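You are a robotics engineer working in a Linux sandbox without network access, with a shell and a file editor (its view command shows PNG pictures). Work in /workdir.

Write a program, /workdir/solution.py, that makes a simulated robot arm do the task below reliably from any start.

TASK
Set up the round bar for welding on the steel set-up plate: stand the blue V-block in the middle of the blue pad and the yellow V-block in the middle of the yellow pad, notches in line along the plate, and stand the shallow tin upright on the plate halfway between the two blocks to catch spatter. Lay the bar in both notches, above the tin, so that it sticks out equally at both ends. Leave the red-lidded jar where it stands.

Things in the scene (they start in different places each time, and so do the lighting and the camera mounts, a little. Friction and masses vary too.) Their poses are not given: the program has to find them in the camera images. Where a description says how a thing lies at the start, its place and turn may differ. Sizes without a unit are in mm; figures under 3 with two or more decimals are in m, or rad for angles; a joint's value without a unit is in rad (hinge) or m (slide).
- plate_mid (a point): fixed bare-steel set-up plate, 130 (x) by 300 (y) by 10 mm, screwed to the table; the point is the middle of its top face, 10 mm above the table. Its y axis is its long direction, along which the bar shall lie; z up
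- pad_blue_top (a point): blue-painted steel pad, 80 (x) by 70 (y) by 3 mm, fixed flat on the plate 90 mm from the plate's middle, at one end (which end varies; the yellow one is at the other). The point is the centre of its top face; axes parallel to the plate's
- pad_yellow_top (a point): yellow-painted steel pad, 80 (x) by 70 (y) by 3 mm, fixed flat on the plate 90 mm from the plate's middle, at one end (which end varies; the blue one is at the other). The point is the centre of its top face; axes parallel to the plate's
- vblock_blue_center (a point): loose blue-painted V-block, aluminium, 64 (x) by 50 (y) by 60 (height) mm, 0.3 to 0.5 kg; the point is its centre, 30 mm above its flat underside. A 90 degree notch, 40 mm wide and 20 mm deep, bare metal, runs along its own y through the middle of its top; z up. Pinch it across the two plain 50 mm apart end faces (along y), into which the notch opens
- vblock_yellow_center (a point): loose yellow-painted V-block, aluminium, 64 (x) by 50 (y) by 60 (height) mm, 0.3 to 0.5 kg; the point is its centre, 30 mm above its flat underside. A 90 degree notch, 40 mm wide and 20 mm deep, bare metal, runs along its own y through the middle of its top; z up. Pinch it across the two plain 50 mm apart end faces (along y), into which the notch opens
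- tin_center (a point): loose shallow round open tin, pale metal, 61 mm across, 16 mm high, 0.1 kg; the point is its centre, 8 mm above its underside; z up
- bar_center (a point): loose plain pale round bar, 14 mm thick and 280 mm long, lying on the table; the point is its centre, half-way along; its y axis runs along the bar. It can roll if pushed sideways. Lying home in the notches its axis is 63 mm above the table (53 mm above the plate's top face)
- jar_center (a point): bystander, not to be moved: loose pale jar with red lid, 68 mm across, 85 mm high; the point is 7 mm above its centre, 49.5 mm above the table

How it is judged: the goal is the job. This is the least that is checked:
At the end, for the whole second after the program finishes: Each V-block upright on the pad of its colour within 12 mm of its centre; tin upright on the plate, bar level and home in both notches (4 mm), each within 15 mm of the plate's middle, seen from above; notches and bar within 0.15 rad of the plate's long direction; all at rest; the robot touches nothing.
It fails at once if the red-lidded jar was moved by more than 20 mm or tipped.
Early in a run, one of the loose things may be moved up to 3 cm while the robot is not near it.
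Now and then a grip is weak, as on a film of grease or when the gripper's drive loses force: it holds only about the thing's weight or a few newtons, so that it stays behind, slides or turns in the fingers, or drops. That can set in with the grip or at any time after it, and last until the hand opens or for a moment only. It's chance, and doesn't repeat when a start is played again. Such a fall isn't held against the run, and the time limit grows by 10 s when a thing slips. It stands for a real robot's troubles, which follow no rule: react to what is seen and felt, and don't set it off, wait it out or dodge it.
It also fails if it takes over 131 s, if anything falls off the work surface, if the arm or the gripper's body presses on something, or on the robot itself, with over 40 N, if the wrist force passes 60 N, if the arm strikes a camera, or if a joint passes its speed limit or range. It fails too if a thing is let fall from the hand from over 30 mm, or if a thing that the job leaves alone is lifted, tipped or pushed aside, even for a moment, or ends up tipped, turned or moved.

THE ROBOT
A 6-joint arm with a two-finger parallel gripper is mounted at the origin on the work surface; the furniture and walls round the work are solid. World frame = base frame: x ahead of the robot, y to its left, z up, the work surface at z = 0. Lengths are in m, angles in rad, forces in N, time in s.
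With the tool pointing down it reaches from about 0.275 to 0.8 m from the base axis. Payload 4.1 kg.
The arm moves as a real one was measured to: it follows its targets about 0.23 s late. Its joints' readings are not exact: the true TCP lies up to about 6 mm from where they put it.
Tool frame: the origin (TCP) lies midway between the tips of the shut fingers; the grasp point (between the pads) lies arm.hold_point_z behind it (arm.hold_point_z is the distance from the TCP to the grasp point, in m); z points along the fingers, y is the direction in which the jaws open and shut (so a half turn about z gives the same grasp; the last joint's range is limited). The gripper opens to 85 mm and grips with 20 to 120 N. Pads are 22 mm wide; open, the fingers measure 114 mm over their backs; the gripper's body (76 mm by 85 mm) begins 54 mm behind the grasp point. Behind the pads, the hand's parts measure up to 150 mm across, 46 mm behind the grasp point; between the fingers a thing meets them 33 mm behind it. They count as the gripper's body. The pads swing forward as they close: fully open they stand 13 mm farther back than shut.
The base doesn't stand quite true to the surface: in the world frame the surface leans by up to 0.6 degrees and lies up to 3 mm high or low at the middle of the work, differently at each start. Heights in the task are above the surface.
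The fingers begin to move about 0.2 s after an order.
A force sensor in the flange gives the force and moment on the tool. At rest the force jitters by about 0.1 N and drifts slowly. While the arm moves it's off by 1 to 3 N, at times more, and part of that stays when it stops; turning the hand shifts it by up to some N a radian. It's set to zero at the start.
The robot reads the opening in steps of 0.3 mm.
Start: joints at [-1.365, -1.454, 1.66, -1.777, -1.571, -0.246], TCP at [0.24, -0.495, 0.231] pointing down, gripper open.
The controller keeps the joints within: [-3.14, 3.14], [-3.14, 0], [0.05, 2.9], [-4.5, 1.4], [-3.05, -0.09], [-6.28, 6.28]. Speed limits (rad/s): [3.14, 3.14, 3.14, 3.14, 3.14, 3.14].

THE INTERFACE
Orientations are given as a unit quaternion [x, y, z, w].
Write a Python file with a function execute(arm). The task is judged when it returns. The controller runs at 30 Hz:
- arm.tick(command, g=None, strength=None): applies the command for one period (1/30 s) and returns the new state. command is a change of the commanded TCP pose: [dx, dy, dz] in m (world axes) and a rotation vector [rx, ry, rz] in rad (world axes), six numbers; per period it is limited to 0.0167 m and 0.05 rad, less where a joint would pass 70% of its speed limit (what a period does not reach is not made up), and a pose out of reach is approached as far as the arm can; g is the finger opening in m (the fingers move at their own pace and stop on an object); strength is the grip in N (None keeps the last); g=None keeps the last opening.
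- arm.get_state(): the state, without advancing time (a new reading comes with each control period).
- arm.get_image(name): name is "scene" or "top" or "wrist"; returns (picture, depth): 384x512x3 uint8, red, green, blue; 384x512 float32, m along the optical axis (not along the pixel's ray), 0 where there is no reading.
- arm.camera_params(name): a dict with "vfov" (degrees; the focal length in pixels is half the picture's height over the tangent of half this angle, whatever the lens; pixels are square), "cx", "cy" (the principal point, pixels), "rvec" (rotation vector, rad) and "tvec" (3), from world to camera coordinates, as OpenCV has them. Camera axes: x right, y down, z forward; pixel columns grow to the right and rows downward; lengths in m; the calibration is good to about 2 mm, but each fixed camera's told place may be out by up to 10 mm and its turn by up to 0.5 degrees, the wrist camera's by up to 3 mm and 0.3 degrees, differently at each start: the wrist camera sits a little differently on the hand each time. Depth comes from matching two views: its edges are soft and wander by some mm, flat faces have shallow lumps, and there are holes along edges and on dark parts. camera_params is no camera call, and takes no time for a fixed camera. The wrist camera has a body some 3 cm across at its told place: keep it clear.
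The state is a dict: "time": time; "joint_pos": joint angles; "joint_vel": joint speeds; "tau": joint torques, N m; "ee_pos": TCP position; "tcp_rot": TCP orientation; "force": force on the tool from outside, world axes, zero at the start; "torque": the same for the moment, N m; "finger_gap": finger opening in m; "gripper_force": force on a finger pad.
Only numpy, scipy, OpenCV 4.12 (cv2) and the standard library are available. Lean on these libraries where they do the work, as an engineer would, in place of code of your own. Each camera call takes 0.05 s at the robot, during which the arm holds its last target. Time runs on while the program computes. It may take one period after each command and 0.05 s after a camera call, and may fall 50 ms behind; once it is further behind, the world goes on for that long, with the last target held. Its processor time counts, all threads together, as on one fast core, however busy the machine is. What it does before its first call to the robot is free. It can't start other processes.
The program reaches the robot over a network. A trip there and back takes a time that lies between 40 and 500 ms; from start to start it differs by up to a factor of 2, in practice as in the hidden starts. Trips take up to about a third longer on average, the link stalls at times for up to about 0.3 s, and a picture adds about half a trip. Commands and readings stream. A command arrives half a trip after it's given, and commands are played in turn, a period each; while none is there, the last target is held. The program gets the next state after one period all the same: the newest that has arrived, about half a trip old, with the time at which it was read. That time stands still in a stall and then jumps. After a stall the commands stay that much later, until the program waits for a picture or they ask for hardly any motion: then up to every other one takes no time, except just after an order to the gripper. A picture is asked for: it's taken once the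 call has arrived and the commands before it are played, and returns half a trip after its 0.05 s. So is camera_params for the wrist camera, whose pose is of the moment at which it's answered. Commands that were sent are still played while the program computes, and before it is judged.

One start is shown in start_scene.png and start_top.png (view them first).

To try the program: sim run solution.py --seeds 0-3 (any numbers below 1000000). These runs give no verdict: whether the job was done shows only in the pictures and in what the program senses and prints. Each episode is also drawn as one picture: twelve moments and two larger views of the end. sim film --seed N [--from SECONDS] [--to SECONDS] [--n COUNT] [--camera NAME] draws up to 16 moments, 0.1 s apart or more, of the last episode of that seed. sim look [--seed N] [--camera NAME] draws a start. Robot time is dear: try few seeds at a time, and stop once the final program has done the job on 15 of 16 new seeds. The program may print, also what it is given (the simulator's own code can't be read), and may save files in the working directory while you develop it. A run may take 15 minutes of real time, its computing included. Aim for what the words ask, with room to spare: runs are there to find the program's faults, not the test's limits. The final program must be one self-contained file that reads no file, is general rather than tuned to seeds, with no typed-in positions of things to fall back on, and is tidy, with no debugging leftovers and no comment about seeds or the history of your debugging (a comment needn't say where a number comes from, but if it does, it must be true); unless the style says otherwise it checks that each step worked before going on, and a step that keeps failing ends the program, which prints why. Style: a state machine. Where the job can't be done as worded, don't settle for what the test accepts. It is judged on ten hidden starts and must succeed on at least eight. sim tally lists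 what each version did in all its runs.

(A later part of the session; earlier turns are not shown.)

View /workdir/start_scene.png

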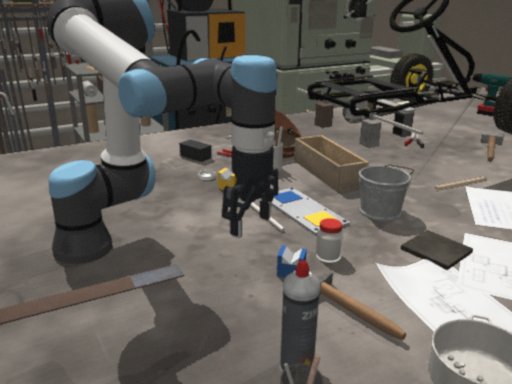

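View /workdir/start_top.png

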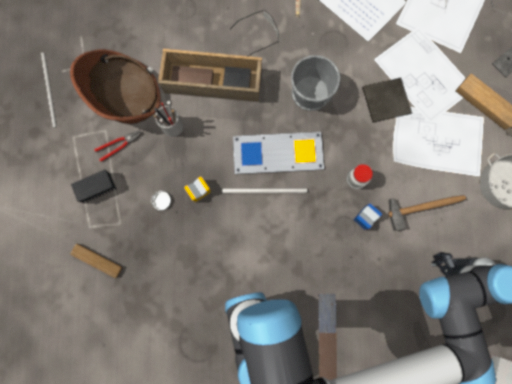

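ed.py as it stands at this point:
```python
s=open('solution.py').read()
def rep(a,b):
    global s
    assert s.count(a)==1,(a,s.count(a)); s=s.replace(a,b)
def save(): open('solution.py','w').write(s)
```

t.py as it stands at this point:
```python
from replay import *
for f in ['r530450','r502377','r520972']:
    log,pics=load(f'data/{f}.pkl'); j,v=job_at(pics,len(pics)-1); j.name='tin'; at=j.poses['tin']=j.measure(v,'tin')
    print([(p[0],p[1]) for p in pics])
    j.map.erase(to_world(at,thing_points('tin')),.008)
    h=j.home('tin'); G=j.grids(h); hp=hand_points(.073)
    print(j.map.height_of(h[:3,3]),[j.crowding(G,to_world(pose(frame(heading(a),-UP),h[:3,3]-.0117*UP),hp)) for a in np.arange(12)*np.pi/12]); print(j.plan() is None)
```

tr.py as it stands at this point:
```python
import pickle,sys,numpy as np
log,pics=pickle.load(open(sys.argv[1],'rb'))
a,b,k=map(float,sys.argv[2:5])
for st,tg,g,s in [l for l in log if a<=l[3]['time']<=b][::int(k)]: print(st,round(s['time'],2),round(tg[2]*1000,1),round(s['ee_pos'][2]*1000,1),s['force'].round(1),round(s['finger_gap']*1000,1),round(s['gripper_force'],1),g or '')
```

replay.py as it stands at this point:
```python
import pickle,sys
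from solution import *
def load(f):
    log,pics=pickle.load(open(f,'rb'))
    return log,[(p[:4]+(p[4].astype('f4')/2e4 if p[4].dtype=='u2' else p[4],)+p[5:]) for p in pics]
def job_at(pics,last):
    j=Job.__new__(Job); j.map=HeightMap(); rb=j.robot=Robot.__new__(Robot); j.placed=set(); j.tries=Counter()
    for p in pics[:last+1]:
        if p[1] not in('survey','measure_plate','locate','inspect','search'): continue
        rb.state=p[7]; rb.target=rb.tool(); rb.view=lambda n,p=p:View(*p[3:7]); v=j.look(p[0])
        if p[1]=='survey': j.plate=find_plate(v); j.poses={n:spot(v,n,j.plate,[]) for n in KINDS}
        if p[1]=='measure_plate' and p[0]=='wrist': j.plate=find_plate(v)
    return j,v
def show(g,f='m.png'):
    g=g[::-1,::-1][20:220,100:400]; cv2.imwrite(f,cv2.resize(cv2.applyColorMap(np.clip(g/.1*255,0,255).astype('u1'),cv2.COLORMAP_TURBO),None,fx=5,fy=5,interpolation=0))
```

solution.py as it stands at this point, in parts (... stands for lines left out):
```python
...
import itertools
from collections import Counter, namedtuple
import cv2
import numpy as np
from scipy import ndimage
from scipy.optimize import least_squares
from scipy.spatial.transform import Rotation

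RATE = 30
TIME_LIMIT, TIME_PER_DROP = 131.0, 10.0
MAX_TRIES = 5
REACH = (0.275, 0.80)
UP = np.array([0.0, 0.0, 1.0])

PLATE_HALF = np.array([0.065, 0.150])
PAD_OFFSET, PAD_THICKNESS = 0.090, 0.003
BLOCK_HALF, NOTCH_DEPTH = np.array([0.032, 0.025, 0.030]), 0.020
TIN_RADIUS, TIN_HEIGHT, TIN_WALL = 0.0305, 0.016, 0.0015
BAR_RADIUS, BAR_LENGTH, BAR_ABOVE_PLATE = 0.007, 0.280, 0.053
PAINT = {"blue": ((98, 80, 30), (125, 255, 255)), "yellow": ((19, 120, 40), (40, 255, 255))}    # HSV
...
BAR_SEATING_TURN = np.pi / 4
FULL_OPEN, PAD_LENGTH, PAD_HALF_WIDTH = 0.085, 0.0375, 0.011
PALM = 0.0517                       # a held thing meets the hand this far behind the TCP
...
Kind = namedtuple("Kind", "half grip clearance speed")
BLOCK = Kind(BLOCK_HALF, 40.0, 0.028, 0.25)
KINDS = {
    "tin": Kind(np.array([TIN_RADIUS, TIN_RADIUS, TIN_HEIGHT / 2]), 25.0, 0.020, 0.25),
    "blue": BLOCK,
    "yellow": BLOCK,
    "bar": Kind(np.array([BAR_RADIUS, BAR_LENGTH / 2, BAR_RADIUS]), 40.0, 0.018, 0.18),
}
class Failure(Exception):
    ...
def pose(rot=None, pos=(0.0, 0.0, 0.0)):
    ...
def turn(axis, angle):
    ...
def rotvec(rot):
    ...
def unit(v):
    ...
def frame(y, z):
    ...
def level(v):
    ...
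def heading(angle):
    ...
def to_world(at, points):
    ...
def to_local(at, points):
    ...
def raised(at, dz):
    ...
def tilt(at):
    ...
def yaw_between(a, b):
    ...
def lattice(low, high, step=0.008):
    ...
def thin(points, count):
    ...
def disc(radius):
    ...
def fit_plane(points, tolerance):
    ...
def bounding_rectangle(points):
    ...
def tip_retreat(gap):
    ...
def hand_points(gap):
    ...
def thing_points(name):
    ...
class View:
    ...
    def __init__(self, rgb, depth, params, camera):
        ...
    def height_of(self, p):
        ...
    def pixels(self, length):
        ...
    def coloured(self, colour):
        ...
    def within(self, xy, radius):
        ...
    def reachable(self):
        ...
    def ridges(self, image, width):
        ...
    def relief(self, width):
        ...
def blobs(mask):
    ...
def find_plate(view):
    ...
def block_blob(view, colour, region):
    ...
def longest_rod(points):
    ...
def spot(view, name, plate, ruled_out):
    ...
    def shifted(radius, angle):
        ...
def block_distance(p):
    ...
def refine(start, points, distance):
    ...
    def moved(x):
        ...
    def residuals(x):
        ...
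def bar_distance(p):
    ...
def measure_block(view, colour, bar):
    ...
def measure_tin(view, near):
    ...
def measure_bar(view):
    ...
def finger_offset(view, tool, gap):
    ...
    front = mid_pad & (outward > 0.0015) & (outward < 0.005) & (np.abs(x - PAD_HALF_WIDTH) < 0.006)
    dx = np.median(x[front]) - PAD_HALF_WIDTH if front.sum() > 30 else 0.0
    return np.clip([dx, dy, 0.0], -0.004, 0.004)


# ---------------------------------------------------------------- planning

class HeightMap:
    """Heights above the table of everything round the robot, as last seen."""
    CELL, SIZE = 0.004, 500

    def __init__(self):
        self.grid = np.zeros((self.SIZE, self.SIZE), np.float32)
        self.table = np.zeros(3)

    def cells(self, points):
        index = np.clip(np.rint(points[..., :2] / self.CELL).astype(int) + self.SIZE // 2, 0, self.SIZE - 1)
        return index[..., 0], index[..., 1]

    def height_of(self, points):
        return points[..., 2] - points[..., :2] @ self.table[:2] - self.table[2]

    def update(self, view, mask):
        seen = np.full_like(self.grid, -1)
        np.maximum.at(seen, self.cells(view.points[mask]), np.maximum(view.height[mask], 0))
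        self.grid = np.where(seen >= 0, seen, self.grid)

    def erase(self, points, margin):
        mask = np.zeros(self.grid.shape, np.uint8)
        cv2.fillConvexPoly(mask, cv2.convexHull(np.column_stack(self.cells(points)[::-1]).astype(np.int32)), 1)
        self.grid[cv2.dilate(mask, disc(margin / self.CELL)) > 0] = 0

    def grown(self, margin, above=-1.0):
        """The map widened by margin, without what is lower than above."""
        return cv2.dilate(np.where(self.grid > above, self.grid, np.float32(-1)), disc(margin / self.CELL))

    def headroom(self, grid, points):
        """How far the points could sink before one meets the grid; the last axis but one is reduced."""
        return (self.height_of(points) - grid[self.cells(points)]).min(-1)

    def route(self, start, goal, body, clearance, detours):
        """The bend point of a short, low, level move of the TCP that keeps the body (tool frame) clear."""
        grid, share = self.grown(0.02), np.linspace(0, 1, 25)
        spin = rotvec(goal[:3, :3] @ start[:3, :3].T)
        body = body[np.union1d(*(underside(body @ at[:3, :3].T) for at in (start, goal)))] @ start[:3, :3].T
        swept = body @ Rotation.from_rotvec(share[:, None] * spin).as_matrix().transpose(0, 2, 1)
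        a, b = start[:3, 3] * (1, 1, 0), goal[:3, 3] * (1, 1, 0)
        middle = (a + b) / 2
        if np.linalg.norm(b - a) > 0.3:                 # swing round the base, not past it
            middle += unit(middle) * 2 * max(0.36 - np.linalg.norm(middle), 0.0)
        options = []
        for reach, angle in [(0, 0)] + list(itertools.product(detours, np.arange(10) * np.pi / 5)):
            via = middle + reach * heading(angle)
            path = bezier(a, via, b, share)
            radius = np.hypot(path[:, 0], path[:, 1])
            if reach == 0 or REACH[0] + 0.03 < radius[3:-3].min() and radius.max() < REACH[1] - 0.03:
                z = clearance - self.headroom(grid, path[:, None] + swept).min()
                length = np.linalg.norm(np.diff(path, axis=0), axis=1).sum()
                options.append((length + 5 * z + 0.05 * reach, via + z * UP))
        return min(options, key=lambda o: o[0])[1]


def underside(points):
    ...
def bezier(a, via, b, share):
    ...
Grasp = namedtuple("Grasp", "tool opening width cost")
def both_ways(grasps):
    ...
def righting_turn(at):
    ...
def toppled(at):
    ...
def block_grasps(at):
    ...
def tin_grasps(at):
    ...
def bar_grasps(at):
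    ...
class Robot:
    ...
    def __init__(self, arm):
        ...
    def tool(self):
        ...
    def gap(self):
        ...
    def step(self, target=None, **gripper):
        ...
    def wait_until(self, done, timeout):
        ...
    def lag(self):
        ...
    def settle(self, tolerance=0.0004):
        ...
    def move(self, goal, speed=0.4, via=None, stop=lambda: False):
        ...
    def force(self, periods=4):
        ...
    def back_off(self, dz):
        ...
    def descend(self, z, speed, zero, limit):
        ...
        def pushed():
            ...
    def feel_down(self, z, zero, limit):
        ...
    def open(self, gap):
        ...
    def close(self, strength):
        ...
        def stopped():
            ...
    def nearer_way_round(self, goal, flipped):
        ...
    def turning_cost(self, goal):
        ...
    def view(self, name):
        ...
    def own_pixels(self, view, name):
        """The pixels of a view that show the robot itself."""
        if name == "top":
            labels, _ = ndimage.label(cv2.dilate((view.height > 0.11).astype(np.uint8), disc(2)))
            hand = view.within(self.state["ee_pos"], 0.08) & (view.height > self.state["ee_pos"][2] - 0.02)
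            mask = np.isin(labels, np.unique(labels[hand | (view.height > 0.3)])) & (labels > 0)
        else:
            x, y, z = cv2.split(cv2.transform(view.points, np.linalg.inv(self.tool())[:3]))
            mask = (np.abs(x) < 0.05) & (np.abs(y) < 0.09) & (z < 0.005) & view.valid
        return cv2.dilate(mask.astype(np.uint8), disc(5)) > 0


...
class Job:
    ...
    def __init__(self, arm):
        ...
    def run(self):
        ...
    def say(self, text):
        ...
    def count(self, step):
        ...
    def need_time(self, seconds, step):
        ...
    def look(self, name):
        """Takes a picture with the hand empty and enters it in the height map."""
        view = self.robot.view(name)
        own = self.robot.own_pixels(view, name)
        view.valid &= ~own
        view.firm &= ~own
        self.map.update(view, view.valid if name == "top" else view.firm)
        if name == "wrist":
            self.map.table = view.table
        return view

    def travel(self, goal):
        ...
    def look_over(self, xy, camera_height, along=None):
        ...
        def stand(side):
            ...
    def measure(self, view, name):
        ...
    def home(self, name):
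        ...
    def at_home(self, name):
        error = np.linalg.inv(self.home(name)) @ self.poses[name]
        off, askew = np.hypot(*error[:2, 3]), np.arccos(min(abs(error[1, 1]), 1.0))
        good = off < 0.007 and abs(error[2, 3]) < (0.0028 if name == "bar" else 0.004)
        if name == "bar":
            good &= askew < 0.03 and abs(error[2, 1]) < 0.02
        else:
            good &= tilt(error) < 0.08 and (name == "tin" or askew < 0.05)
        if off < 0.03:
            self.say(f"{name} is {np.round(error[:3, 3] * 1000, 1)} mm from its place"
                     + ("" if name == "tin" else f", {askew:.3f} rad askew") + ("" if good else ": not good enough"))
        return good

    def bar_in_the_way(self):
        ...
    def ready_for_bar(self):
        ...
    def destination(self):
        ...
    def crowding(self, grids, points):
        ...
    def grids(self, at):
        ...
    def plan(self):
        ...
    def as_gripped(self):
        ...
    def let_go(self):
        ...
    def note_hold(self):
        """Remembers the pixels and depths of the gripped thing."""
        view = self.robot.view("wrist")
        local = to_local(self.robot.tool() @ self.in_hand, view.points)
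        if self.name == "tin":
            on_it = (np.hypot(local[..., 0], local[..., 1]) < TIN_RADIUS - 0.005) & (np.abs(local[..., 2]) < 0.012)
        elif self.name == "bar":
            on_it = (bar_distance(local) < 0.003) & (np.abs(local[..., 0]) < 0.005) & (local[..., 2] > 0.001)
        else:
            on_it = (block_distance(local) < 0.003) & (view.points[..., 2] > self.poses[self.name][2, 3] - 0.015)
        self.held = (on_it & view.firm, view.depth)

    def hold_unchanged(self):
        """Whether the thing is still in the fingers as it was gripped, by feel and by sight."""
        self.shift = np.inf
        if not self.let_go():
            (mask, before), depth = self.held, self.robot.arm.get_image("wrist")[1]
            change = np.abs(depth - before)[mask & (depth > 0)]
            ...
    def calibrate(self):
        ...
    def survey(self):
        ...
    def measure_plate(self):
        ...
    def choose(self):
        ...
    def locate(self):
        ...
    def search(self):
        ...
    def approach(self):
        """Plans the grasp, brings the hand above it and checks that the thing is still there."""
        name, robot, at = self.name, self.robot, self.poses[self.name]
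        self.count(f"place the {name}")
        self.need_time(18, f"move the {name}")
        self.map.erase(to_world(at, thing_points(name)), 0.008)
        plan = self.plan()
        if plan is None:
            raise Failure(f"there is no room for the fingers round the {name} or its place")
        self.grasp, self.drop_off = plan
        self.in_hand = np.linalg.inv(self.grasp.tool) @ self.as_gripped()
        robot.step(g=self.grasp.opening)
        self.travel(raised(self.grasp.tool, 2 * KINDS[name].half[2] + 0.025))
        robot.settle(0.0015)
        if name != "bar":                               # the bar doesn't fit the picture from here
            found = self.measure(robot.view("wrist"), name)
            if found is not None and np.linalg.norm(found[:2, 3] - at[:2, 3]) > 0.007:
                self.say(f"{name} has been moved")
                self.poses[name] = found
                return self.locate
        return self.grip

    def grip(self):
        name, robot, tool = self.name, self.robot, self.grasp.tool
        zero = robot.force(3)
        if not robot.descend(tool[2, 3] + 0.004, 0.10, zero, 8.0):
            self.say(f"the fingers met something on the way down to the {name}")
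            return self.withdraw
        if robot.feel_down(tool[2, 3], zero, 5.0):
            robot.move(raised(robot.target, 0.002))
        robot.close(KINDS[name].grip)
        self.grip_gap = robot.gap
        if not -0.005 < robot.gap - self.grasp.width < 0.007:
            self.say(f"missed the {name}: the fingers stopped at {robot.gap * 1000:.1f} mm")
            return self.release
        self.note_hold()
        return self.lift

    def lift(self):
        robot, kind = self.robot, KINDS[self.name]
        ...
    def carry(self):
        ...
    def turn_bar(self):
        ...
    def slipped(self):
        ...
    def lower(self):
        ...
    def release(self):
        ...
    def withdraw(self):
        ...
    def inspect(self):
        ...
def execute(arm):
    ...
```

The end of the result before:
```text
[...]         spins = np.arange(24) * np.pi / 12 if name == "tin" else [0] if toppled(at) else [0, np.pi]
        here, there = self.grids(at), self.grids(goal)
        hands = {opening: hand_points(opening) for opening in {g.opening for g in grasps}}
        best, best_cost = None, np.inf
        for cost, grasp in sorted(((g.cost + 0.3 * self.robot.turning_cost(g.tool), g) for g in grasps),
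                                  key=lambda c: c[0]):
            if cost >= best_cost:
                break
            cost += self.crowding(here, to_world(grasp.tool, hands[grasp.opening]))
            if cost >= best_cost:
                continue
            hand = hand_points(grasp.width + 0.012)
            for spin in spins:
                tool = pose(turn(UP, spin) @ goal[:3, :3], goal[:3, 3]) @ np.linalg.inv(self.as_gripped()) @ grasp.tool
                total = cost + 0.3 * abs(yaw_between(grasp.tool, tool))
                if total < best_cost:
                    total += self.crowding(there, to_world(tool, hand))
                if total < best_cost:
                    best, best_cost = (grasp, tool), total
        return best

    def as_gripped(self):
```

```bash
cd /workdir; python3 - <<'E'
from ed import *
import ed
a=ed.s.index("class HeightMap:"); b=ed.s.index("    def erase(self")
ed.s=ed.s[:a]+'''class HeightMap:
    """Heights above the table of everything round the robot, as last seen."""
    CELL, SIZE = 0.004, 500
    TALL = 0.026                        # the top camera's depth is too lumpy to tell lower things

    def __init__(self):
        self.grid = np.zeros((self.SIZE, self.SIZE), np.float32)
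        self.table = np.zeros_like(self.grid)           # the table's z, from the nearest wrist picture
        self.nearest = np.full_like(self.grid, np.inf)
        self.x, self.y = (np.indices(self.grid.shape, np.float32) - self.SIZE // 2) * self.CELL

    def cells(self, points):
        index = np.clip(np.rint(points[..., :2] / self.CELL).astype(int) + self.SIZE // 2, 0, self.SIZE - 1)
        return index[..., 0], index[..., 1]

    def height_of(self, points):
        return points[..., 2] - self.table[self.cells(points)]

    def heights(self, view, mask):
        seen = np.full_like(self.grid, -1)
        np.maximum.at(seen, self.cells(view.points[mask]), np.maximum(view.height[mask], 0))
        return seen

    def enter_far(self, view):
        seen = self.heights(view, view.valid)
        self.grid[(seen >= 0) & (self.grid > self.TALL)] = 0
        self.grid = np.where(seen > self.TALL, seen, self.grid)

    def enter_near(self, view):
        seen = self.heights(view, view.firm)
        self.grid = np.where(seen >= 0, seen, self.grid)
        distance = np.hypot(self.x - view.camera[0, 3], self.y - view.camera[1, 3])
        near = distance < self.nearest + 0.05
        self.table[near] = view.table[0] * self.x[near] + view.table[1] * self.y[near] + view.table[2]
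        self.nearest = np.minimum(self.nearest, distance)

'''+ed.s[b:]
rep('''        """The map widened by margin, without what is lower than above."""
        return cv2.dilate(np.where(self.grid > above, self.grid, np.float32(-1)), disc(margin / self.CELL))''','''        """The z of the map widened by margin, without what is lower than above."""
        surface = np.where(self.grid > above, self.grid + self.table, np.float32(-1))
        return cv2.dilate(surface, disc(margin / self.CELL))''')
rep("return (self.height_of(points) - grid[self.cells(points)]).min(-1)","return (points[..., 2] - grid[self.cells(points)]).min()")
rep('''"""How far the points could sink before one meets the grid; the last axis but one is reduced."""''','''"""How far the points could sink before one meets the grid."""''')
rep("self.headroom(grid, path[:, None] + swept).min()","self.headroom(grid, path[:, None] + swept)")
rep('''        self.map.update(view, view.valid if name == "top" else view.firm)
        if name == "wrist":
            self.map.table = view.table
''','''        if name == "top":
            self.map.enter_far(view)
        else:
            self.map.enter_near(view)
''')
save()
E
python3 t.py; cat solution.py tail.py > dev.py; sim run dev.py --seeds 20
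```

```text
[('wrist', 'calibrate'), ('top', 'survey'), ('top', 'measure_plate'), ('wrist', 'measure_plate'), ('top', 'locate'), ('wrist', 'locate')]
0.017982132939015412 [0.0, 0.0, 0.0, 0.0, 0.0, 0.0, 0.0, 0.0, 0.0, 0.0, 0.0, 0.0]
False
[('wrist', 'calibrate'), ('top', 'survey'), ('top', 'measure_plate'), ('wrist', 'measure_plate'), ('top', 'locate'), ('wrist', 'locate')]
0.017874943260410482 [0.0, 0.0, 0.0, 0.0, 1.5, 4.0, inf, 1.5, 0.5, 1.5, 0.0, 0.0]
False
[('wrist', 'calibrate'), ('top', 'survey'), ('top', 'measure_plate'), ('wrist', 'measure_plate'), ('top', 'locate'), ('wrist', 'locate')]
0.01791888066065525 [0.0, 0.0, 0.0, 0.0, 0.0, 0.0, 0.0, 0.5, 1.5, 0.5, 0.0, 0.0]
False
seed 20: ran (74.92 s, 0.51 s of it while the program computed)
  peaks (forces smoothed over 0.04 s; joint_speed as a share of its limit): {'wrist_N': 16.25, 'joint_speed': 0.63}
  printed:
        tin at [0.665 0.228 0.013] cost 0.0 open 0.085 lean 0.0 gap 0.0587 gf 27.8 dz 0.0
        carry z 0.052
        lowered dz 0.4 shift 1.3
    [  18.6 s] tin is [1.4 1.  0.4] mm from its place
        blue at [ 0.445 -0.355  0.037] cost 0.0 open 0.078 lean 0.0 gap 0.0494 gf 45.5 dz 0.0
        carry z 0.055
        lowered dz -0.0 shift 1.3
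    [  36.2 s] blue is [-0.3  1.4 -0.8] mm from its place, 0.004 rad askew
        yellow at [0.397 0.147 0.033] cost 0.0 open 0.078 lean 0.0 gap 0.0494 gf 44.3 dz 0.0
        carry z 0.047
        lowered dz 1.0 shift 1.3
    [  51.7 s] yellow is [0.6 1.5 0.5] mm from its place, 0.016 rad askew
    [  53.4 s] tin is [1.1 1.5 0.5] mm from its place
    [  53.4 s] blue is [-1.8  0.2 -0. ] mm from its place, 0.017 rad askew
    [  53.4 s] yellow is [ 1.7  2.7 -0.1] mm from its place, 0.003 rad askew
        bar at [ 0.456 -0.099  0.012] cost 0.0 open 0.04 lean 0.01 gap 0.0127 gf 42.5 dz 0.0
        carry z 0.1
        lowered dz 0.0 shift 1.3
    [  72.6 s] bar is [ 2.7 -1.4 -0.3] mm from its place, 0.011 rad askew
    [  73.4 s] tin is [ 1.5 -0.4  0.8] mm from its place
    [  73.4 s] blue is [ 1.8 -1.4 -0.7] mm from its place, 0.010 rad askew
    [  73.4 s] yellow is [3.8 1.3 0.5] mm from its place, 0.007 rad askew
    [  73.4 s] bar is [-0.5  0.3 -0.4] mm from its place, 0.004 rad askew
    [  73.4 s] done
    calibrate@0.0 survey@0.2 measure_plate@0.4 choose@3.8 locate@3.8 approach@5.9 grip@7.8 lift@10.4 carry@11.3 lower@13.5 release@16.0 withdraw@16.4 locate@17.1 choose@18.6 locate@18.6 approach@21.0 grip@23.0 lift@26.4 carry@27.4 lower@31.1 release@33.5 withdraw@34.0 locate@34.6 choose@36.2 locate@36.2 approach@38.2 grip@39.8 lift@43.0 carry@44.0 lower@47.2 release@49.2 withdraw@49.6 locate@50.3 inspect@51.7 choose@53.4 locate@53.4 approach@55.5 grip@57.8 lift@60.5 carry@61.9 turn_bar@64.5 lower@66.2 release@68.7 withdraw@69.1 locate@69.8 inspect@72.6 choose@73.4
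    data/r520972.pkl
seed 20 drawn, picture: /workdir/pics/film_11_20.png
1 run
```

View /workdir/pics/film_11_20.png

```bash
cd /workdir; python3 tr.py data/r520972.pkl 67.6 69.3 2; for s in 30 31 14; do sim run dev.py --seeds $s | cut -c1-200 & done; wait
```

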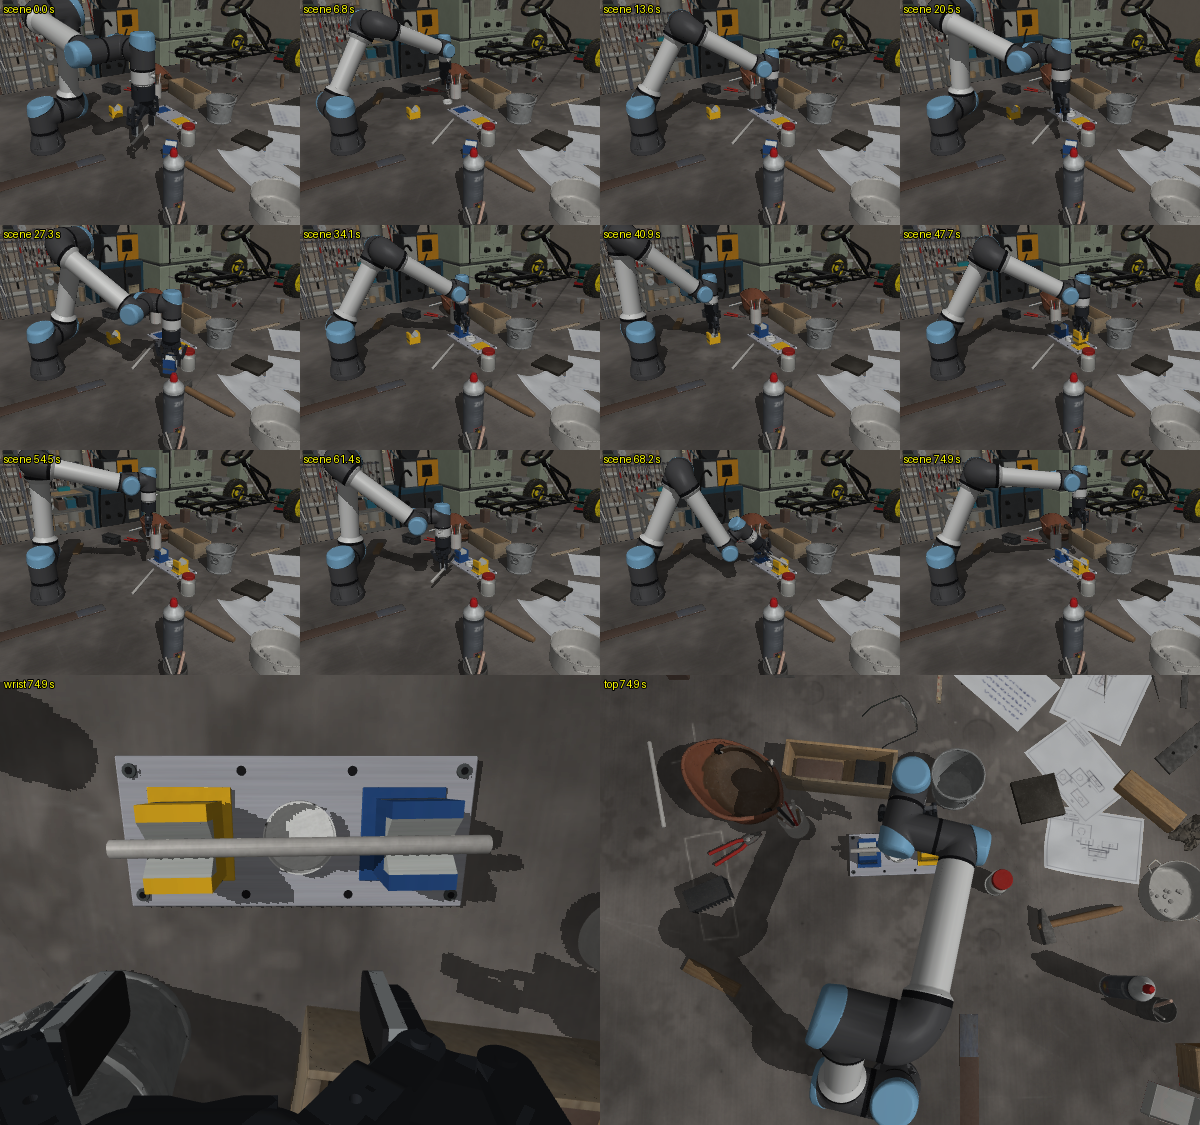

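```text
lower 67.61 72.8 77.8 [-0.1 -0.3 -2.7] 12.7 41.8 
lower 67.67 72.8 75.7 [-0.1 -0.1 -2.7] 12.7 41.8 
lower 67.75 72.8 74.2 [-0.3 -0.3 -2.4] 12.7 41.8 
lower 67.81 72.2 73.5 [ 0.2 -0.  -2.1] 12.7 41.8 
lower 67.88 71.5 72.9 [-0.5 -0.3 -2.1] 12.7 41.8 
lower 67.95 70.8 72.6 [-0.3  0.  -1.8] 12.7 41.8 
lower 68.02 70.2 72.2 [-0.6  0.1 -2.5] 12.7 41.8 
lower 68.08 69.5 71.7 [-0.6  0.2 -2.3] 12.7 41.8 
lower 68.14 68.8 71.2 [-0.3  0.5 -2.3] 12.7 41.8 
lower 68.21 68.2 70.6 [-0.2  0.1 -2.7] 12.7 41.8 
lower 68.28 67.6 69.9 [-0.2  0.4 -2.1] 12.7 41.8 
lower 68.35 67.0 69.3 [ 0.  -0.4 -1.6] 12.7 41.8 
lower 68.42 66.4 68.7 [-0.4  0.3 -1.9] 12.7 41.9 
lower 68.47 65.7 68.2 [-1.8  0.3 -0.6] 12.7 42.1 
lower 68.55 65.2 67.7 [-3.  -0.1  1.8] 12.7 42.4 
lower 68.61 64.8 67.3 [-3.1  0.1  1.7] 12.7 42.4 
lower 68.68 64.3 66.8 [-4.1 -0.1  5.1] 12.7 42.7 
release 68.75 67.0 66.4 [-3.8  0.   5.2] 12.7 42.8 
release 68.82 67.0 66.3 [-5.5  0.4  9.2] 12.7 43.2 
release 68.87 67.0 66.3 [-3.1  0.6  6.3] 12.7 42.8 
release 68.94 67.0 66.4 [1.7 0.4 1.1] 12.7 41.9 
release 69.01 67.0 66.5 [0.9 0.1 0.5] 14.1 4.6 
release 69.08 67.0 66.6 [-0.5  0.3  0.8] 23.4 0.0 
withdraw 69.14 67.3 66.8 [-0.7  0.5  0.9] 25.9 0.0 
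withdraw 69.22 69.7 66.9 [-0.3  0.8  1. ] 25.9 0.0 
withdraw 69.28 74.4 66.9 [-0.5  0.4  1.1] 25.9 0.0 
seed 14: ran (76.06 s, 0.72 s of it while the program computed)
  peaks (forces smoothed over 0.04 s; joint_speed as a share of its limit): {'wrist_N': 23.12, 'joint_speed': 0.52}
  printed:
        tin at [ 0.336 -0.268  0.013] cost 0.0 open 0.085 lean 0.0 gap 0.0587 gf 25.5 dz 0.0
        carry z 0.035
        lowered dz 1.0 shift 1.3
    [  19.0 s] tin is [0.3 0.6 0.5] mm from its place
        blue at [ 0.56  -0.261  0.036] cost 0.0 open 0.078 lean 0.0 gap 0.0494 gf 45.5 dz 0.0
        carry z 0.052
        lowered dz -0.3 shift 1.3
    [  34.2 s] blue is [-0.5  1.6 -0.9] mm from its place, 0.017 rad askew
        yellow at [0.647 0.282 0.034] cost 0.48 open 0.078 lean 0.0 gap 0.0494 gf 45.6 dz 0.0
        carry z 0.052
        lowered dz 0.9 shift 1.3
    [  52.8 s] yellow is [2.5 1.2 0.5] mm from its place, 0.022 rad askew
    [  54.4 s] tin is [0.4 1.  0.6] mm from its place
    [  54.4 s] blue is [-1.  -0.3 -0.1] mm from its place, 0.020 rad askew
    [  54.4 s] yellow is [ 3.8  2.8 -0. ] mm from its place, 0.019 rad askew
        bar at [0.481 0.13  0.01 ] cost 0.0 open 0.04 lean 0.01 gap 0.0127 gf 42.4 dz 0.0
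        carry z 0.098
        lowered dz 0.9 shift 1.3
    [  73.7 s] bar is [ 2.3 -0.6 -0.3] mm from its place, 0.002 rad askew
    [  74.5 s] tin is [0.5 1.  0.8] mm from its place
    [  74.5 s] blue is [ 1.8 -0.6 -0.2] mm from its place, 0.035 rad askew
    [  74.5 s] yellow is [ 6.3  2.2 -0.1] mm from its place, 0.016 rad askew
    [  74.5 s] bar is [-0.3 -0.4 -0.4] mm from its place, 0.002 rad askew
    [  74.5 s] done
    calibrate@0.0 survey@0.2 measure_plate@0.4 choose@3.7 locate@3.7 approach@6.2 grip@7.8 lift@10.4 carry@11.2 lower@14.2 release@16.3 withdraw@16.8 locate@17.4 choose@19.0 locate@19.0 approach@21.0 
    data/r536058.pkl
seed 14 drawn, picture: /workdir/pics/film_14_14.png
1 run
seed 30: ran (81.63 s, 0.59 s of it while the program computed)
  peaks (forces smoothed over 0.04 s; joint_speed as a share of its limit): {'wrist_N': 17.07, 'joint_speed': 0.63}
  printed:
        tin at [ 0.61  -0.366  0.013] cost 0.0 open 0.085 lean 0.0 gap 0.0595 gf 28.0 dz 0.0
        carry z 0.034
        lowered dz 0.5 shift 1.3
    [  18.5 s] tin is [0.4 1.8 0.3] mm from its place
        blue at [ 0.443 -0.176  0.031] cost 0.0 open 0.078 lean 0.0 gap 0.0499 gf 9.7 dz 0.0
        carry z 0.053
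    [  26.1 s] blue has slipped out of the fingers
        blue at [ 0.443 -0.173  0.031] cost 0.0 open 0.078 lean 0.0 gap 0.0494 gf 45.8 dz 0.0
        carry z 0.056
        lowered dz -0.5 shift 1.4
    [  41.4 s] blue is [ 0.   1.5 -1. ] mm from its place, 0.007 rad askew
        yellow at [0.551 0.305 0.03 ] cost 2.79 open 0.061 lean 0.6 gap 0.0496 gf 42.0 dz 0.0
        carry z 0.052
        lowered dz 0.5 shift 1.3
    [  59.1 s] yellow is [4.7 1.  0.5] mm from its place, 0.023 rad askew
    [  60.6 s] tin is [0.5 2.2 0.4] mm from its place
    [  60.6 s] blue is [-0.4  0.6 -0.1] mm from its place, 0.001 rad askew
    [  60.6 s] yellow is [ 5.6  3.2 -0.1] mm from its place, 0.013 rad askew
        bar at [0.445 0.051 0.007] cost 0.0 open 0.04 lean 0.01 gap 0.0127 gf 43.4 dz 0.0
        carry z 0.102
        lowered dz 0.2 shift 1.3
    [  79.2 s] bar is [-0.6 -1.3 -0.4] mm from its place, 0.011 rad askew
    [  80.1 s] tin is [-1.9 -0.3  0.7] mm from its place
    [  80.1 s] blue is [-0.6 -1.8 -1. ] mm from its place, 0.024 rad askew
    [  80.1 s] yellow is [4.9 1.  0.6] mm from its place, 0.034 rad askew
    [  80.1 s] bar is [ 0.8  1.5 -0.4] mm from its place, 0.001 rad askew
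    [  80.1 s] done
    calibrate@0.0 survey@0.2 measure_plate@0.4 choose@3.7 locate@3.7 approach@6.0 grip@7.5 lift@10.1 carry@10.8 lower@13.7 release@15.7 withdraw@16.1 locate@16.8 choose@18.5 locate@18.5 approach@20.5 
    data/r502377.pkl
seed 30 drawn, picture: /workdir/pics/film_13_30.png
1 run
seed 31: ran (88.01 s, 0.67 s of it while the program computed)
  peaks (forces smoothed over 0.04 s; joint_speed as a share of its limit): {'wrist_N': 20.63, 'joint_speed': 0.63}
  printed:
        tin at [ 0.553 -0.313  0.012] cost 0.0 open 0.085 lean 0.0 gap 0.0587 gf 28.2 dz 0.0
        carry z 0.037
        lowered dz 1.1 shift 1.3
    [  17.3 s] tin is [-0.5 -0.4  0.6] mm from its place
        blue at [0.423 0.227 0.033] cost 0.0 open 0.078 lean 0.0 gap 0.0494 gf 44.4 dz 0.0
        carry z 0.053
        lowered dz 0.8 shift 1.3
    [  33.2 s] blue is [-0.4 -0.4  0.3] mm from its place, 0.010 rad askew
        yellow at [0.555 0.331 0.036] cost 0.0 open 0.078 lean 0.0 gap 0.0494 gf 45.6 dz 0.0
        carry z 0.043
        lowered dz 0.3 shift 1.3
    [  48.0 s] yellow is [-1.  -0.8  0.1] mm from its place, 0.003 rad askew
    [  49.6 s] tin is [-0.3 -0.1  0.7] mm from its place
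    [  49.6 s] blue is [-1.2 -1.4  0.1] mm from its place, 0.006 rad askew
    [  49.6 s] yellow is [-0.7  1.2  0.2] mm from its place, 0.003 rad askew
        bar at [ 0.465 -0.045  0.01 ] cost 0.3 open 0.03 lean 0.0 gap 0.0135 gf 19.3 dz 0.0
        carry z 0.098
    [  57.4 s] bar has slipped out of the fingers
        bar at [ 0.463 -0.046  0.01 ] cost 0.3 open 0.03 lean 0.0 gap 0.0133 gf 22.9 dz 0.0
        carry z 0.099
    [  66.7 s] bar has slipped out of the fingers
        bar at [ 0.463 -0.046  0.01 ] cost 0.3 open 0.03 lean 0.0 gap 0.0127 gf 42.8 dz 0.0
        carry z 0.098
        lowered dz 0.8 shift 1.3
    [  85.8 s] bar is [-0.6 -1.2 -0.1] mm from its place, 0.001 rad askew
    [  86.5 s] tin is [-0.3 -0.1  0.5] mm from its place
    [  86.5 s] blue is [-2.8 -1.4  0.1] mm from its place, 0.000 rad askew
    [  86.5 s] yellow is [-1.9  0.9  0.1] mm from its place, 0.006 rad askew
    [  86.5 s] bar is [ 0.8 -0.9 -0.1] mm from its place, 0.006 rad askew
    [  86.5 s] done
    calibrate@0.0 survey@0.2 measure_plate@0.3 choose@3.5 locate@3.5 approach@5.6 grip@7.1 lift@9.7 carry@10.5 lower@12.8 release@14.8 withdraw@15.2 locate@15.8 choose@17.3 locate@17.3 approach@19.3 g
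    data/r530450.pkl
seed 31 drawn, picture: /workdir/pics/film_12_31.png
1 run
```

```bash
cd /workdir; cat > t.py <<'E'
from replay import *
def slide(at,points,distance):
    l=to_local(at,points.astype(float)); l=thin(l[(abs(distance(l))<.006)&(abs(l[:,1])<(.02 if distance is block_distance else .11))],600)
    r=least_squares(lambda s:distance(l-(s[0],0,s[1])),np.zeros(2),loss='cauchy',f_scale=.001,x_scale=.01); return (r.x*1000).round(1),len(l),round(np.mean(abs(r.fun)<.0015),2)
for f in ['r520972','r536058','r502377','r530450']:
    log,pics=load(f'data/{f}.pkl'); print(f); P={'bar':np.eye(4)}
    for p in pics:
        if p[0]!='wrist' or p[2] is None or p[2]=='tin': continue
        v=View(*p[3:7]); s=p[7]; tool=pose(Rotation.from_quat(s['tcp_rot']).as_matrix(),s['ee_pos']); n=p[2]
        if p[1]=='locate': P[n]=measure_bar(v)[0] if n=='bar' else measure_block(v,n,P['bar'])
        if p[1]=='inspect':
            for c in PAINT: P[c]=measure_block(v,c,P['bar'])
        if p[1]=='approach':
            a=measure_block(v,n,P['bar']); print('  hover',n,None if a is None else (to_local(P[n],a[:3,3])*1000).round(1))
        if p[1]=='grip':
            ih=np.linalg.inv(tool)@P[n]
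            if n!='bar': print('  grip',n,slide(P[n],v.points[v.firm],block_distance),'tool y',(ih[1,3]*1000).round(1))
        if p[1]=='turn_bar':
            ih2=ih.copy(); ih2[1,3]=0; B=tool@ih2; pts=v.points[v.firm]; pts=pts[to_local(tool,pts)[:,0]>.03]
            x=slide(B,pts,bar_distance); B=B@pose(pos=(x[0][0]/1e3,0,x[0][1]/1e3)); print('  bar',x)
            c=min(PAINT,key=lambda c:np.linalg.norm(P[c][:3,3]-v.camera[:3,3])); y=slide(P[c],pts[bar_distance(to_local(B,pts))>.004],block_distance)
            K=P[c]@pose(pos=(y[0][0]/1e3,0,0)); l=to_local(B,K[:3,3]); l[[0,2]]=0; d=K[:3,3]-to_world(B,l); print('  block',c,y,'block-bar world',(d*1000).round(1))
E
python3 t.py; python3 tr.py data/r530450.pkl 55.6 57.3 3; python3 tr.py data/r502377.pkl 24.3 26.1 4
```

```text
r520972
  hover blue [ 0.3 -0.3 -0.2]
  grip blue (array([-0.8, -0.5]), 603, np.float64(0.93)) tool y -0.3
  hover yellow [ 0.5 -0.6 -0.3]
  grip yellow (array([ 0.3, -0.5]), 604, np.float64(0.95)) tool y 0.0
  bar (array([ 0. , -0.3]), 616, np.float64(0.99))
  block yellow (array([-0.5,  0.9]), 615, np.float64(0.94)) block-bar world [ -0.8  -0.  -61.4]
r536058
  hover blue [-0.1 -0.1 -0.5]
  grip blue (array([-1.3, -1. ]), 602, np.float64(0.95)) tool y -0.2
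  hover yellow [ 2.  -1.  -0.3]
  grip yellow (array([ 1.7, -0.6]), 604, np.float64(0.97)) tool y 0.1
  bar (array([ 0.2, -0.9]), 608, np.float64(0.99))
  block yellow (array([-1.3,  0.8]), 620, np.float64(0.95)) block-bar world [ -1.9  -0.6 -58.3]
r502377
  hover blue [ 0.2 -1.2 -0.6]
  grip blue (array([-1.2, -0.7]), 603, np.float64(0.94)) tool y -0.1
  hover blue [ 0.1 -1.  -0.6]
  grip blue (array([-1.1, -0.7]), 602, np.float64(0.94)) tool y -0.2
  hover yellow [ 4.  -0.1  0.2]
  grip yellow (array([1.6, 0.1]), 614, np.float64(0.96)) tool y 0.1
  bar (array([ 0.1, -0.1]), 622, np.float64(0.99))
  block yellow (array([-0.5,  1.7]), 619, np.float64(0.95)) block-bar world [ -0.5   0.1 -62.7]
r530450
  hover blue [ 0.7 -0.3 -0.2]
  grip blue (array([-0.3, -0.2]), 610, np.float64(0.95)) tool y -0.2
  hover yellow [ 0.9 -0.6 -0.2]
  grip yellow (array([ 0.6, -0.1]), 613, np.float64(0.95)) tool y 0.1
  bar (array([-0.3, -0.2]), 609, np.float64(0.99))
  block yellow (array([-0.6, -0.5]), 621, np.float64(0.93)) block-bar world [ -0.7   0.6 -59.9]
grip 55.62 5.6 5.6 [-5.4 -3.8  0.6] 29.9 0.0 
grip 55.72 5.6 5.6 [-5.  -3.7  0.3] 24.0 0.0 
grip 55.83 5.6 5.8 [-5.1 -2.9  2.6] 12.7 42.6 
grip 55.92 5.6 5.8 [-5.  -3.2  3.4] 12.7 42.8 
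lift 56.18 5.6 5.7 [-4.4 -3.6  1.7] 13.5 19.1 
lift 56.28 8.3 5.7 [-4.3 -3.6  1.4] 13.5 19.1 
lift 56.38 15.8 5.9 [-4.7 -3.4 -2. ] 13.5 18.7 
lift 56.47 26.8 7.8 [-4.5 -3.9 -1.4] 13.5 17.4 
lift 56.58 40.2 13.2 [-5.1 -3.5 -2.1] 13.5 12.5 
lift 56.68 54.7 22.0 [-5.1 -3.9 -1.1] 3.4 0.0 
slipped 56.79 59.6 33.6 [-5.  -4.1 -1.5] 0.0 0.0 
slipped 56.88 59.6 44.6 [-6.1 -4.3  0. ] 0.0 0.0 
slipped 56.98 59.6 52.5 [-4.7 -3.9 -0.4] 0.0 0.0 
slipped 57.08 59.6 56.5 [-4.9 -3.8 -0.6] 0.0 0.0 
slipped 57.19 59.6 58.4 [-5.3 -4.2 -0.3] 0.0 0.0 
slipped 57.29 59.6 59.1 [-4.8 -3.6 -0.9] 0.0 0.0 
grip 24.31 17.1 17.3 [-1.8 -2.4  0.3] 78.1 0.0 
grip 24.44 17.1 17.2 [-2.  -2.3  0.1] 78.1 0.0 
grip 24.57 17.1 17.1 [-1.6 -2.2  0.4] 64.0 0.0 
grip 24.69 17.1 17.4 [ 0.6 -2.3 -0. ] 49.4 44.9 
grip 24.84 17.1 17.3 [-1.3 -2.3  4. ] 49.4 45.8 
lift 25.14 22.0 17.2 [-0.5 -2.8  1. ] 49.9 9.3 
lift 25.28 38.7 18.5 [-0.9 -3.2 -1.1] 49.9 8.6 
lift 25.42 57.8 26.4 [-1.4 -1.5 -1.6] 49.9 6.7 
lift 25.55 69.5 41.0 [-1.5 -2.  -1.1] 49.6 9.0 
lift 25.68 70.1 56.0 [-1.8 -2.7  0. ] 36.7 0.0 
lift 25.82 70.1 64.9 [-1.7 -2.1 -0.5] 15.2 0.0 
slipped 25.95 70.1 68.4 [-1.6 -2.1 -0.7] 0.0 0.0 
slipped 26.08 70.1 69.5 [-1.7 -2.7 -0.4] 0.0 0.0
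```

```bash
cd /workdir; python3 - <<'E'
from ed import *
rep('''        """Remembers the pixels and depths of the gripped thing."""''','''        """Remembers the pixels and depths of the gripped thing; allows for a block gripped off centre."""''')
rep('''            on_it = (block_distance(local) < 0.003) & (view.points[..., 2] > self.poses[self.name][2, 3] - 0.015)
''','''            on_it = (block_distance(local) < 0.003) & (view.points[..., 2] > self.poses[self.name][2, 3] - 0.015)
            points = to_local(self.robot.tool(), view.points[on_it & view.firm])
            points = points[np.abs(points[:, 1]) < self.grasp.width / 2 - 0.005]
            if len(points) > 300:
                seen, _ = refine(self.in_hand, thin(points, 600), block_distance)
                offset = np.clip(seen[:3, 3] - self.in_hand[:3, 3], -0.004, 0.004) * (1, 0, 1)
                self.in_hand[:3, 3] += offset
                self.drop_off = self.drop_off @ pose(pos=-offset)
''')
rep('''        self.note_hold()
        return self.lift''','''        self.note_hold()
        if robot.state["gripper_force"] < 0.6 * KINDS[name].grip:
            self.say(f"the grip on the {name} is weak ({robot.state['gripper_force']:.0f} N): letting go")
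            return self.release
        return self.lift''')
rep("good = off < 0.007 and","good = off < 0.008 and")
rep("at[:2, 3]) > 0.007:","at[:2, 3]) > 0.009:")
rep("MAX_TRIES = 5","MAX_TRIES = 6")
save()
E
cat > hook.py <<'E'

def hook(j):
    rb=j.robot; mv=rb.move; done=set()
    def move(goal,speed=.4,via=None,stop=lambda:False):
        if rb.arm.st=='carry' and j.name not in done and j.name in DROP:
            done.add(j.name); n=[0]
            def st():
                if n[0]==0 and np.linalg.norm(rb.state['ee_pos'][:2]-goal[:2,3])<DROP[j.name]: rb.step(g=j.grasp.width+.012); n[0]=1
                return stop()
            ok=mv(goal,speed,via,st)
            if n[0]==0: rb.wait_until(st,1)
            rb.force(14); rb.step(g=0.); rb.force(15); return False
        return mv(goal,speed,via,stop)
    rb.move=move
E
(cat solution.py tail.py hook.py; echo "DROP=dict(tin=.14,blue=.13,yellow=.11,bar=.13)") > devA.py
(cat solution.py tail.py hook.py; echo "DROP=dict(tin=.09,blue=.08,yellow=.17,bar=.07)") > devB.py
sim run devA.py --seeds 2 > a.txt & sim run devB.py --seeds 5 > b.txt; wait; cat a.txt b.txt
```

```text
seed 2: stopped at 131.01 s: out of time (131.01 s, 1.01 s of it while the program computed)
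  peaks (forces smoothed over 0.04 s; joint_speed as a share of its limit): {'wrist_N': 19.51, 'joint_speed': 0.65}
  printed:
        tin at [ 0.63  -0.288  0.011] cost 0.0 open 0.085 lean 0.0 gap 0.0592 gf 27.8 dz 0.0
        carry z 0.036
    [  14.1 s] tin has shifted in the fingers: setting it down
        lowered dz 18.0 shift inf
        tin at [ 0.626 -0.067  0.024] cost 0.0 open 0.085 lean 0.07 gap 0.0592 gf 26.4 dz 0.0
        carry z 0.022
        lowered dz 1.1 shift 1.3
    [  29.6 s] tin is [-0.5 -1.3  0.3] mm from its place
        blue at [0.601 0.339 0.036] cost 0.0 open 0.078 lean 0.0 gap 0.0494 gf 45.7 dz 0.0
        carry z 0.052
    [  42.3 s] blue has slipped out of the fingers
    [  44.2 s] blue is [ 7.4 10.3 -5.1] mm from its place, 1.571 rad askew: not good enough
        blue at [ 0.578 -0.106  0.04 ] cost 2.36 open 0.085 lean 0.79 gap 0.0635 gf 44.5 dz 0.0
        carry z 0.042
        lowered dz -1.2 shift 1.3
    [  58.8 s] blue is [ 6.6  9.4 -0.3] mm from its place, 0.208 rad askew: not good enough
        blue at [ 0.579 -0.105  0.045] cost 0.0 open 0.078 lean 0.0 gap 0.0494 gf 45.5 dz 0.0
        carry z 0.032
        lowered dz -0.5 shift 1.3
    [  71.2 s] blue is [-0.1 -0.1  0. ] mm from its place, 0.005 rad askew
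        yellow at [0.447 0.285 0.035] cost 0.0 open 0.078 lean 0.0 gap 0.0494 gf 44.9 dz 0.0
        carry z 0.056
    [  82.5 s] yellow has slipped out of the fingers
        yellow at [0.624 0.105 0.047] cost 0.0 open 0.078 lean 0.0 gap 0.0494 gf 45.5 dz 0.0
        carry z 0.033
        lowered dz -1.3 shift 1.3
    [  96.3 s] yellow is [ 0.1 -0.2 -0.6] mm from its place, 0.006 rad askew
    [  97.9 s] tin is [ 0.4 -0.   0.6] mm from its place
    [  97.9 s] blue is [-0.6 -1.8 -0.1] mm from its place, 0.010 rad askew
    [  97.9 s] yellow is [1.1 0.5 0.2] mm from its place, 0.006 rad askew
        bar at [0.429 0.026 0.01 ] cost 0.0 open 0.04 lean 0.01 gap 0.0127 gf 43.1 dz 0.0
        carry z 0.098
    [ 109.1 s] bar has slipped out of the fingers
        bar at [0.499 0.01  0.01 ] cost 0.3 open 0.03 lean 0.01 gap 0.0127 gf 43.3 dz 0.0
        carry z 0.096
        lowered dz -0.6 shift 1.3
    [ 130.4 s] bar is [-1.3  1.7 -0.3] mm from its place, 0.007 rad askew
    calibrate@0.0 survey@0.4 measure_plate@0.6 choose@4.0 locate@4.0 approach@6.2 grip@7.8 lift@10.4 carry@11.2 slipped@13.9 lower@14.1 release@15.4 withdraw@16.2 locate@16.8 approach@18.5 grip@20.3 lift@22.9 carry@23.6 lower@24.8 release@26.9 withdraw@27.4 locate@28.1 choose@29.6 locate@29.6 approach@32.1 grip@34.0 lift@37.4 carry@38.5 slipped@42.1 withdraw@42.3 locate@42.9 approach@44.2 grip@46.8 lift@50.1 carry@50.9 lower@53.3 release@55.8 withdraw@56.2 locate@56.9 approach@58.8 grip@61.4 lift@64.7 carry@65.5 lower@66.5 release@68.6 withdraw@69.0 locate@69.7 choose@71.2 locate@71.2 approach@73.7 grip@75.1 lift@78.4 carry@79.4 slipped@82.3 withdraw@82.5 locate@83.2 approach@84.5 grip@86.0 lift@89.3 carry@90.0 lower@91.1 release@93.6 withdraw@94.0 locate@94.7 inspect@96.3 choose@97.9 locate@97.9 approach@99.9 grip@102.3 lift@105.0 carry@106.4 slipped@108.9 withdraw@109.1 locate@109.7 locate@112.4 approach@113.9 grip@116.8 lift@119.4 carry@120.8 turn_bar@122.4 lower@124.0 release@126.5 withdraw@126.9 locate@127.5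 inspect@130.4
    data/r524164.pkl
seed 2 drawn, picture: /workdir/pics/film_15_2.png
1 run
seed 5: ran (91.21 s, 0.68 s of it while the program computed)
  peaks (forces smoothed over 0.04 s; joint_speed as a share of its limit): {'wrist_N': 19.28, 'joint_speed': 0.47}
  printed:
        tin at [0.489 0.344 0.012] cost 0.0 open 0.085 lean 0.0 gap 0.0592 gf 27.4 dz 0.0
        carry z 0.034
    [  14.8 s] tin has shifted in the fingers: setting it down
        lowered dz 18.7 shift inf
    [  19.2 s] tin is [-1.1  1.6  0.6] mm from its place
        blue at [ 0.488 -0.332  0.028] cost 0.0 open 0.078 lean 0.0 gap 0.0494 gf 44.8 dz 0.0
        carry z 0.061
    [  32.3 s] blue has slipped out of the fingers
    [  34.3 s] blue is [-3.7 11.4 -0.4] mm from its place, 0.154 rad askew: not good enough
        blue at [0.632 0.187 0.046] cost 0.0 open 0.078 lean 0.0 gap 0.0494 gf 45.3 dz 0.0
        carry z 0.031
        lowered dz -0.7 shift 1.3
    [  45.5 s] blue is [ 0.2  0.9 -0.4] mm from its place, 0.005 rad askew
        yellow at [ 0.631 -0.248  0.029] cost 0.0 open 0.078 lean 0.0 gap 0.0494 gf 47.0 dz 0.0
        carry z 0.047
    [  57.4 s] yellow has slipped out of the fingers
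        yellow at [ 0.608 -0.099  0.03 ] cost 0.0 open 0.078 lean 0.0 gap 0.0494 gf 44.8 dz 0.0
        carry z 0.045
        lowered dz -0.0 shift 1.4
    [  72.7 s] yellow is [0.3 0.8 0.4] mm from its place, 0.005 rad askew
    [  74.3 s] tin is [-1.3  1.3  0.7] mm from its place
    [  74.3 s] blue is [ 0.1  0.2 -0. ] mm from its place, 0.001 rad askew
    [  74.3 s] yellow is [0.3 2.7 0.1] mm from its place, 0.003 rad askew
        bar at [ 0.457 -0.002  0.008] cost 0.0 open 0.04 lean 0.01 gap 0.0127 gf 42.9 dz 0.0
        carry z 0.099
    [  85.7 s] bar has slipped out of the fingers
    [  89.1 s] bar is [-0.3 -1.5 -0.2] mm from its place, 0.002 rad askew
    [  89.7 s] tin is [-1.2  1.4  0.9] mm from its place
    [  89.7 s] blue is [ 0.   0.9 -0. ] mm from its place, 0.004 rad askew
    [  89.7 s] yellow is [0.4 3.3 0. ] mm from its place, 0.008 rad askew
    [  89.7 s] bar is [-0.5 -2.2 -0.3] mm from its place, 0.001 rad askew
    [  89.7 s] done
    calibrate@0.0 survey@0.4 measure_plate@0.6 choose@4.2 locate@4.2 approach@6.3 grip@8.1 lift@10.8 carry@11.6 slipped@14.6 lower@14.8 release@16.3 withdraw@17.1 locate@17.8 choose@19.2 locate@19.2 approach@21.9 grip@23.3 lift@26.6 carry@27.6 slipped@32.1 withdraw@32.3 locate@33.0 approach@34.3 grip@35.7 lift@39.2 carry@39.9 lower@40.8 release@43.0 withdraw@43.4 locate@44.0 choose@45.5 locate@45.5 approach@48.0 grip@50.2 lift@53.5 carry@54.4 slipped@57.1 withdraw@57.4 locate@58.0 locate@59.4 approach@61.0 grip@62.4 lift@65.7 carry@66.5 lower@67.8 release@70.1 withdraw@70.5 locate@71.2 inspect@72.7 choose@74.3 locate@74.3 approach@76.3 grip@78.7 lift@81.3 carry@82.7 slipped@85.5 withdraw@85.7 locate@86.3 inspect@89.1 choose@89.7
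    data/r525991.pkl
seed 5 drawn, picture: /workdir/pics/film_16_5.png
1 run
```

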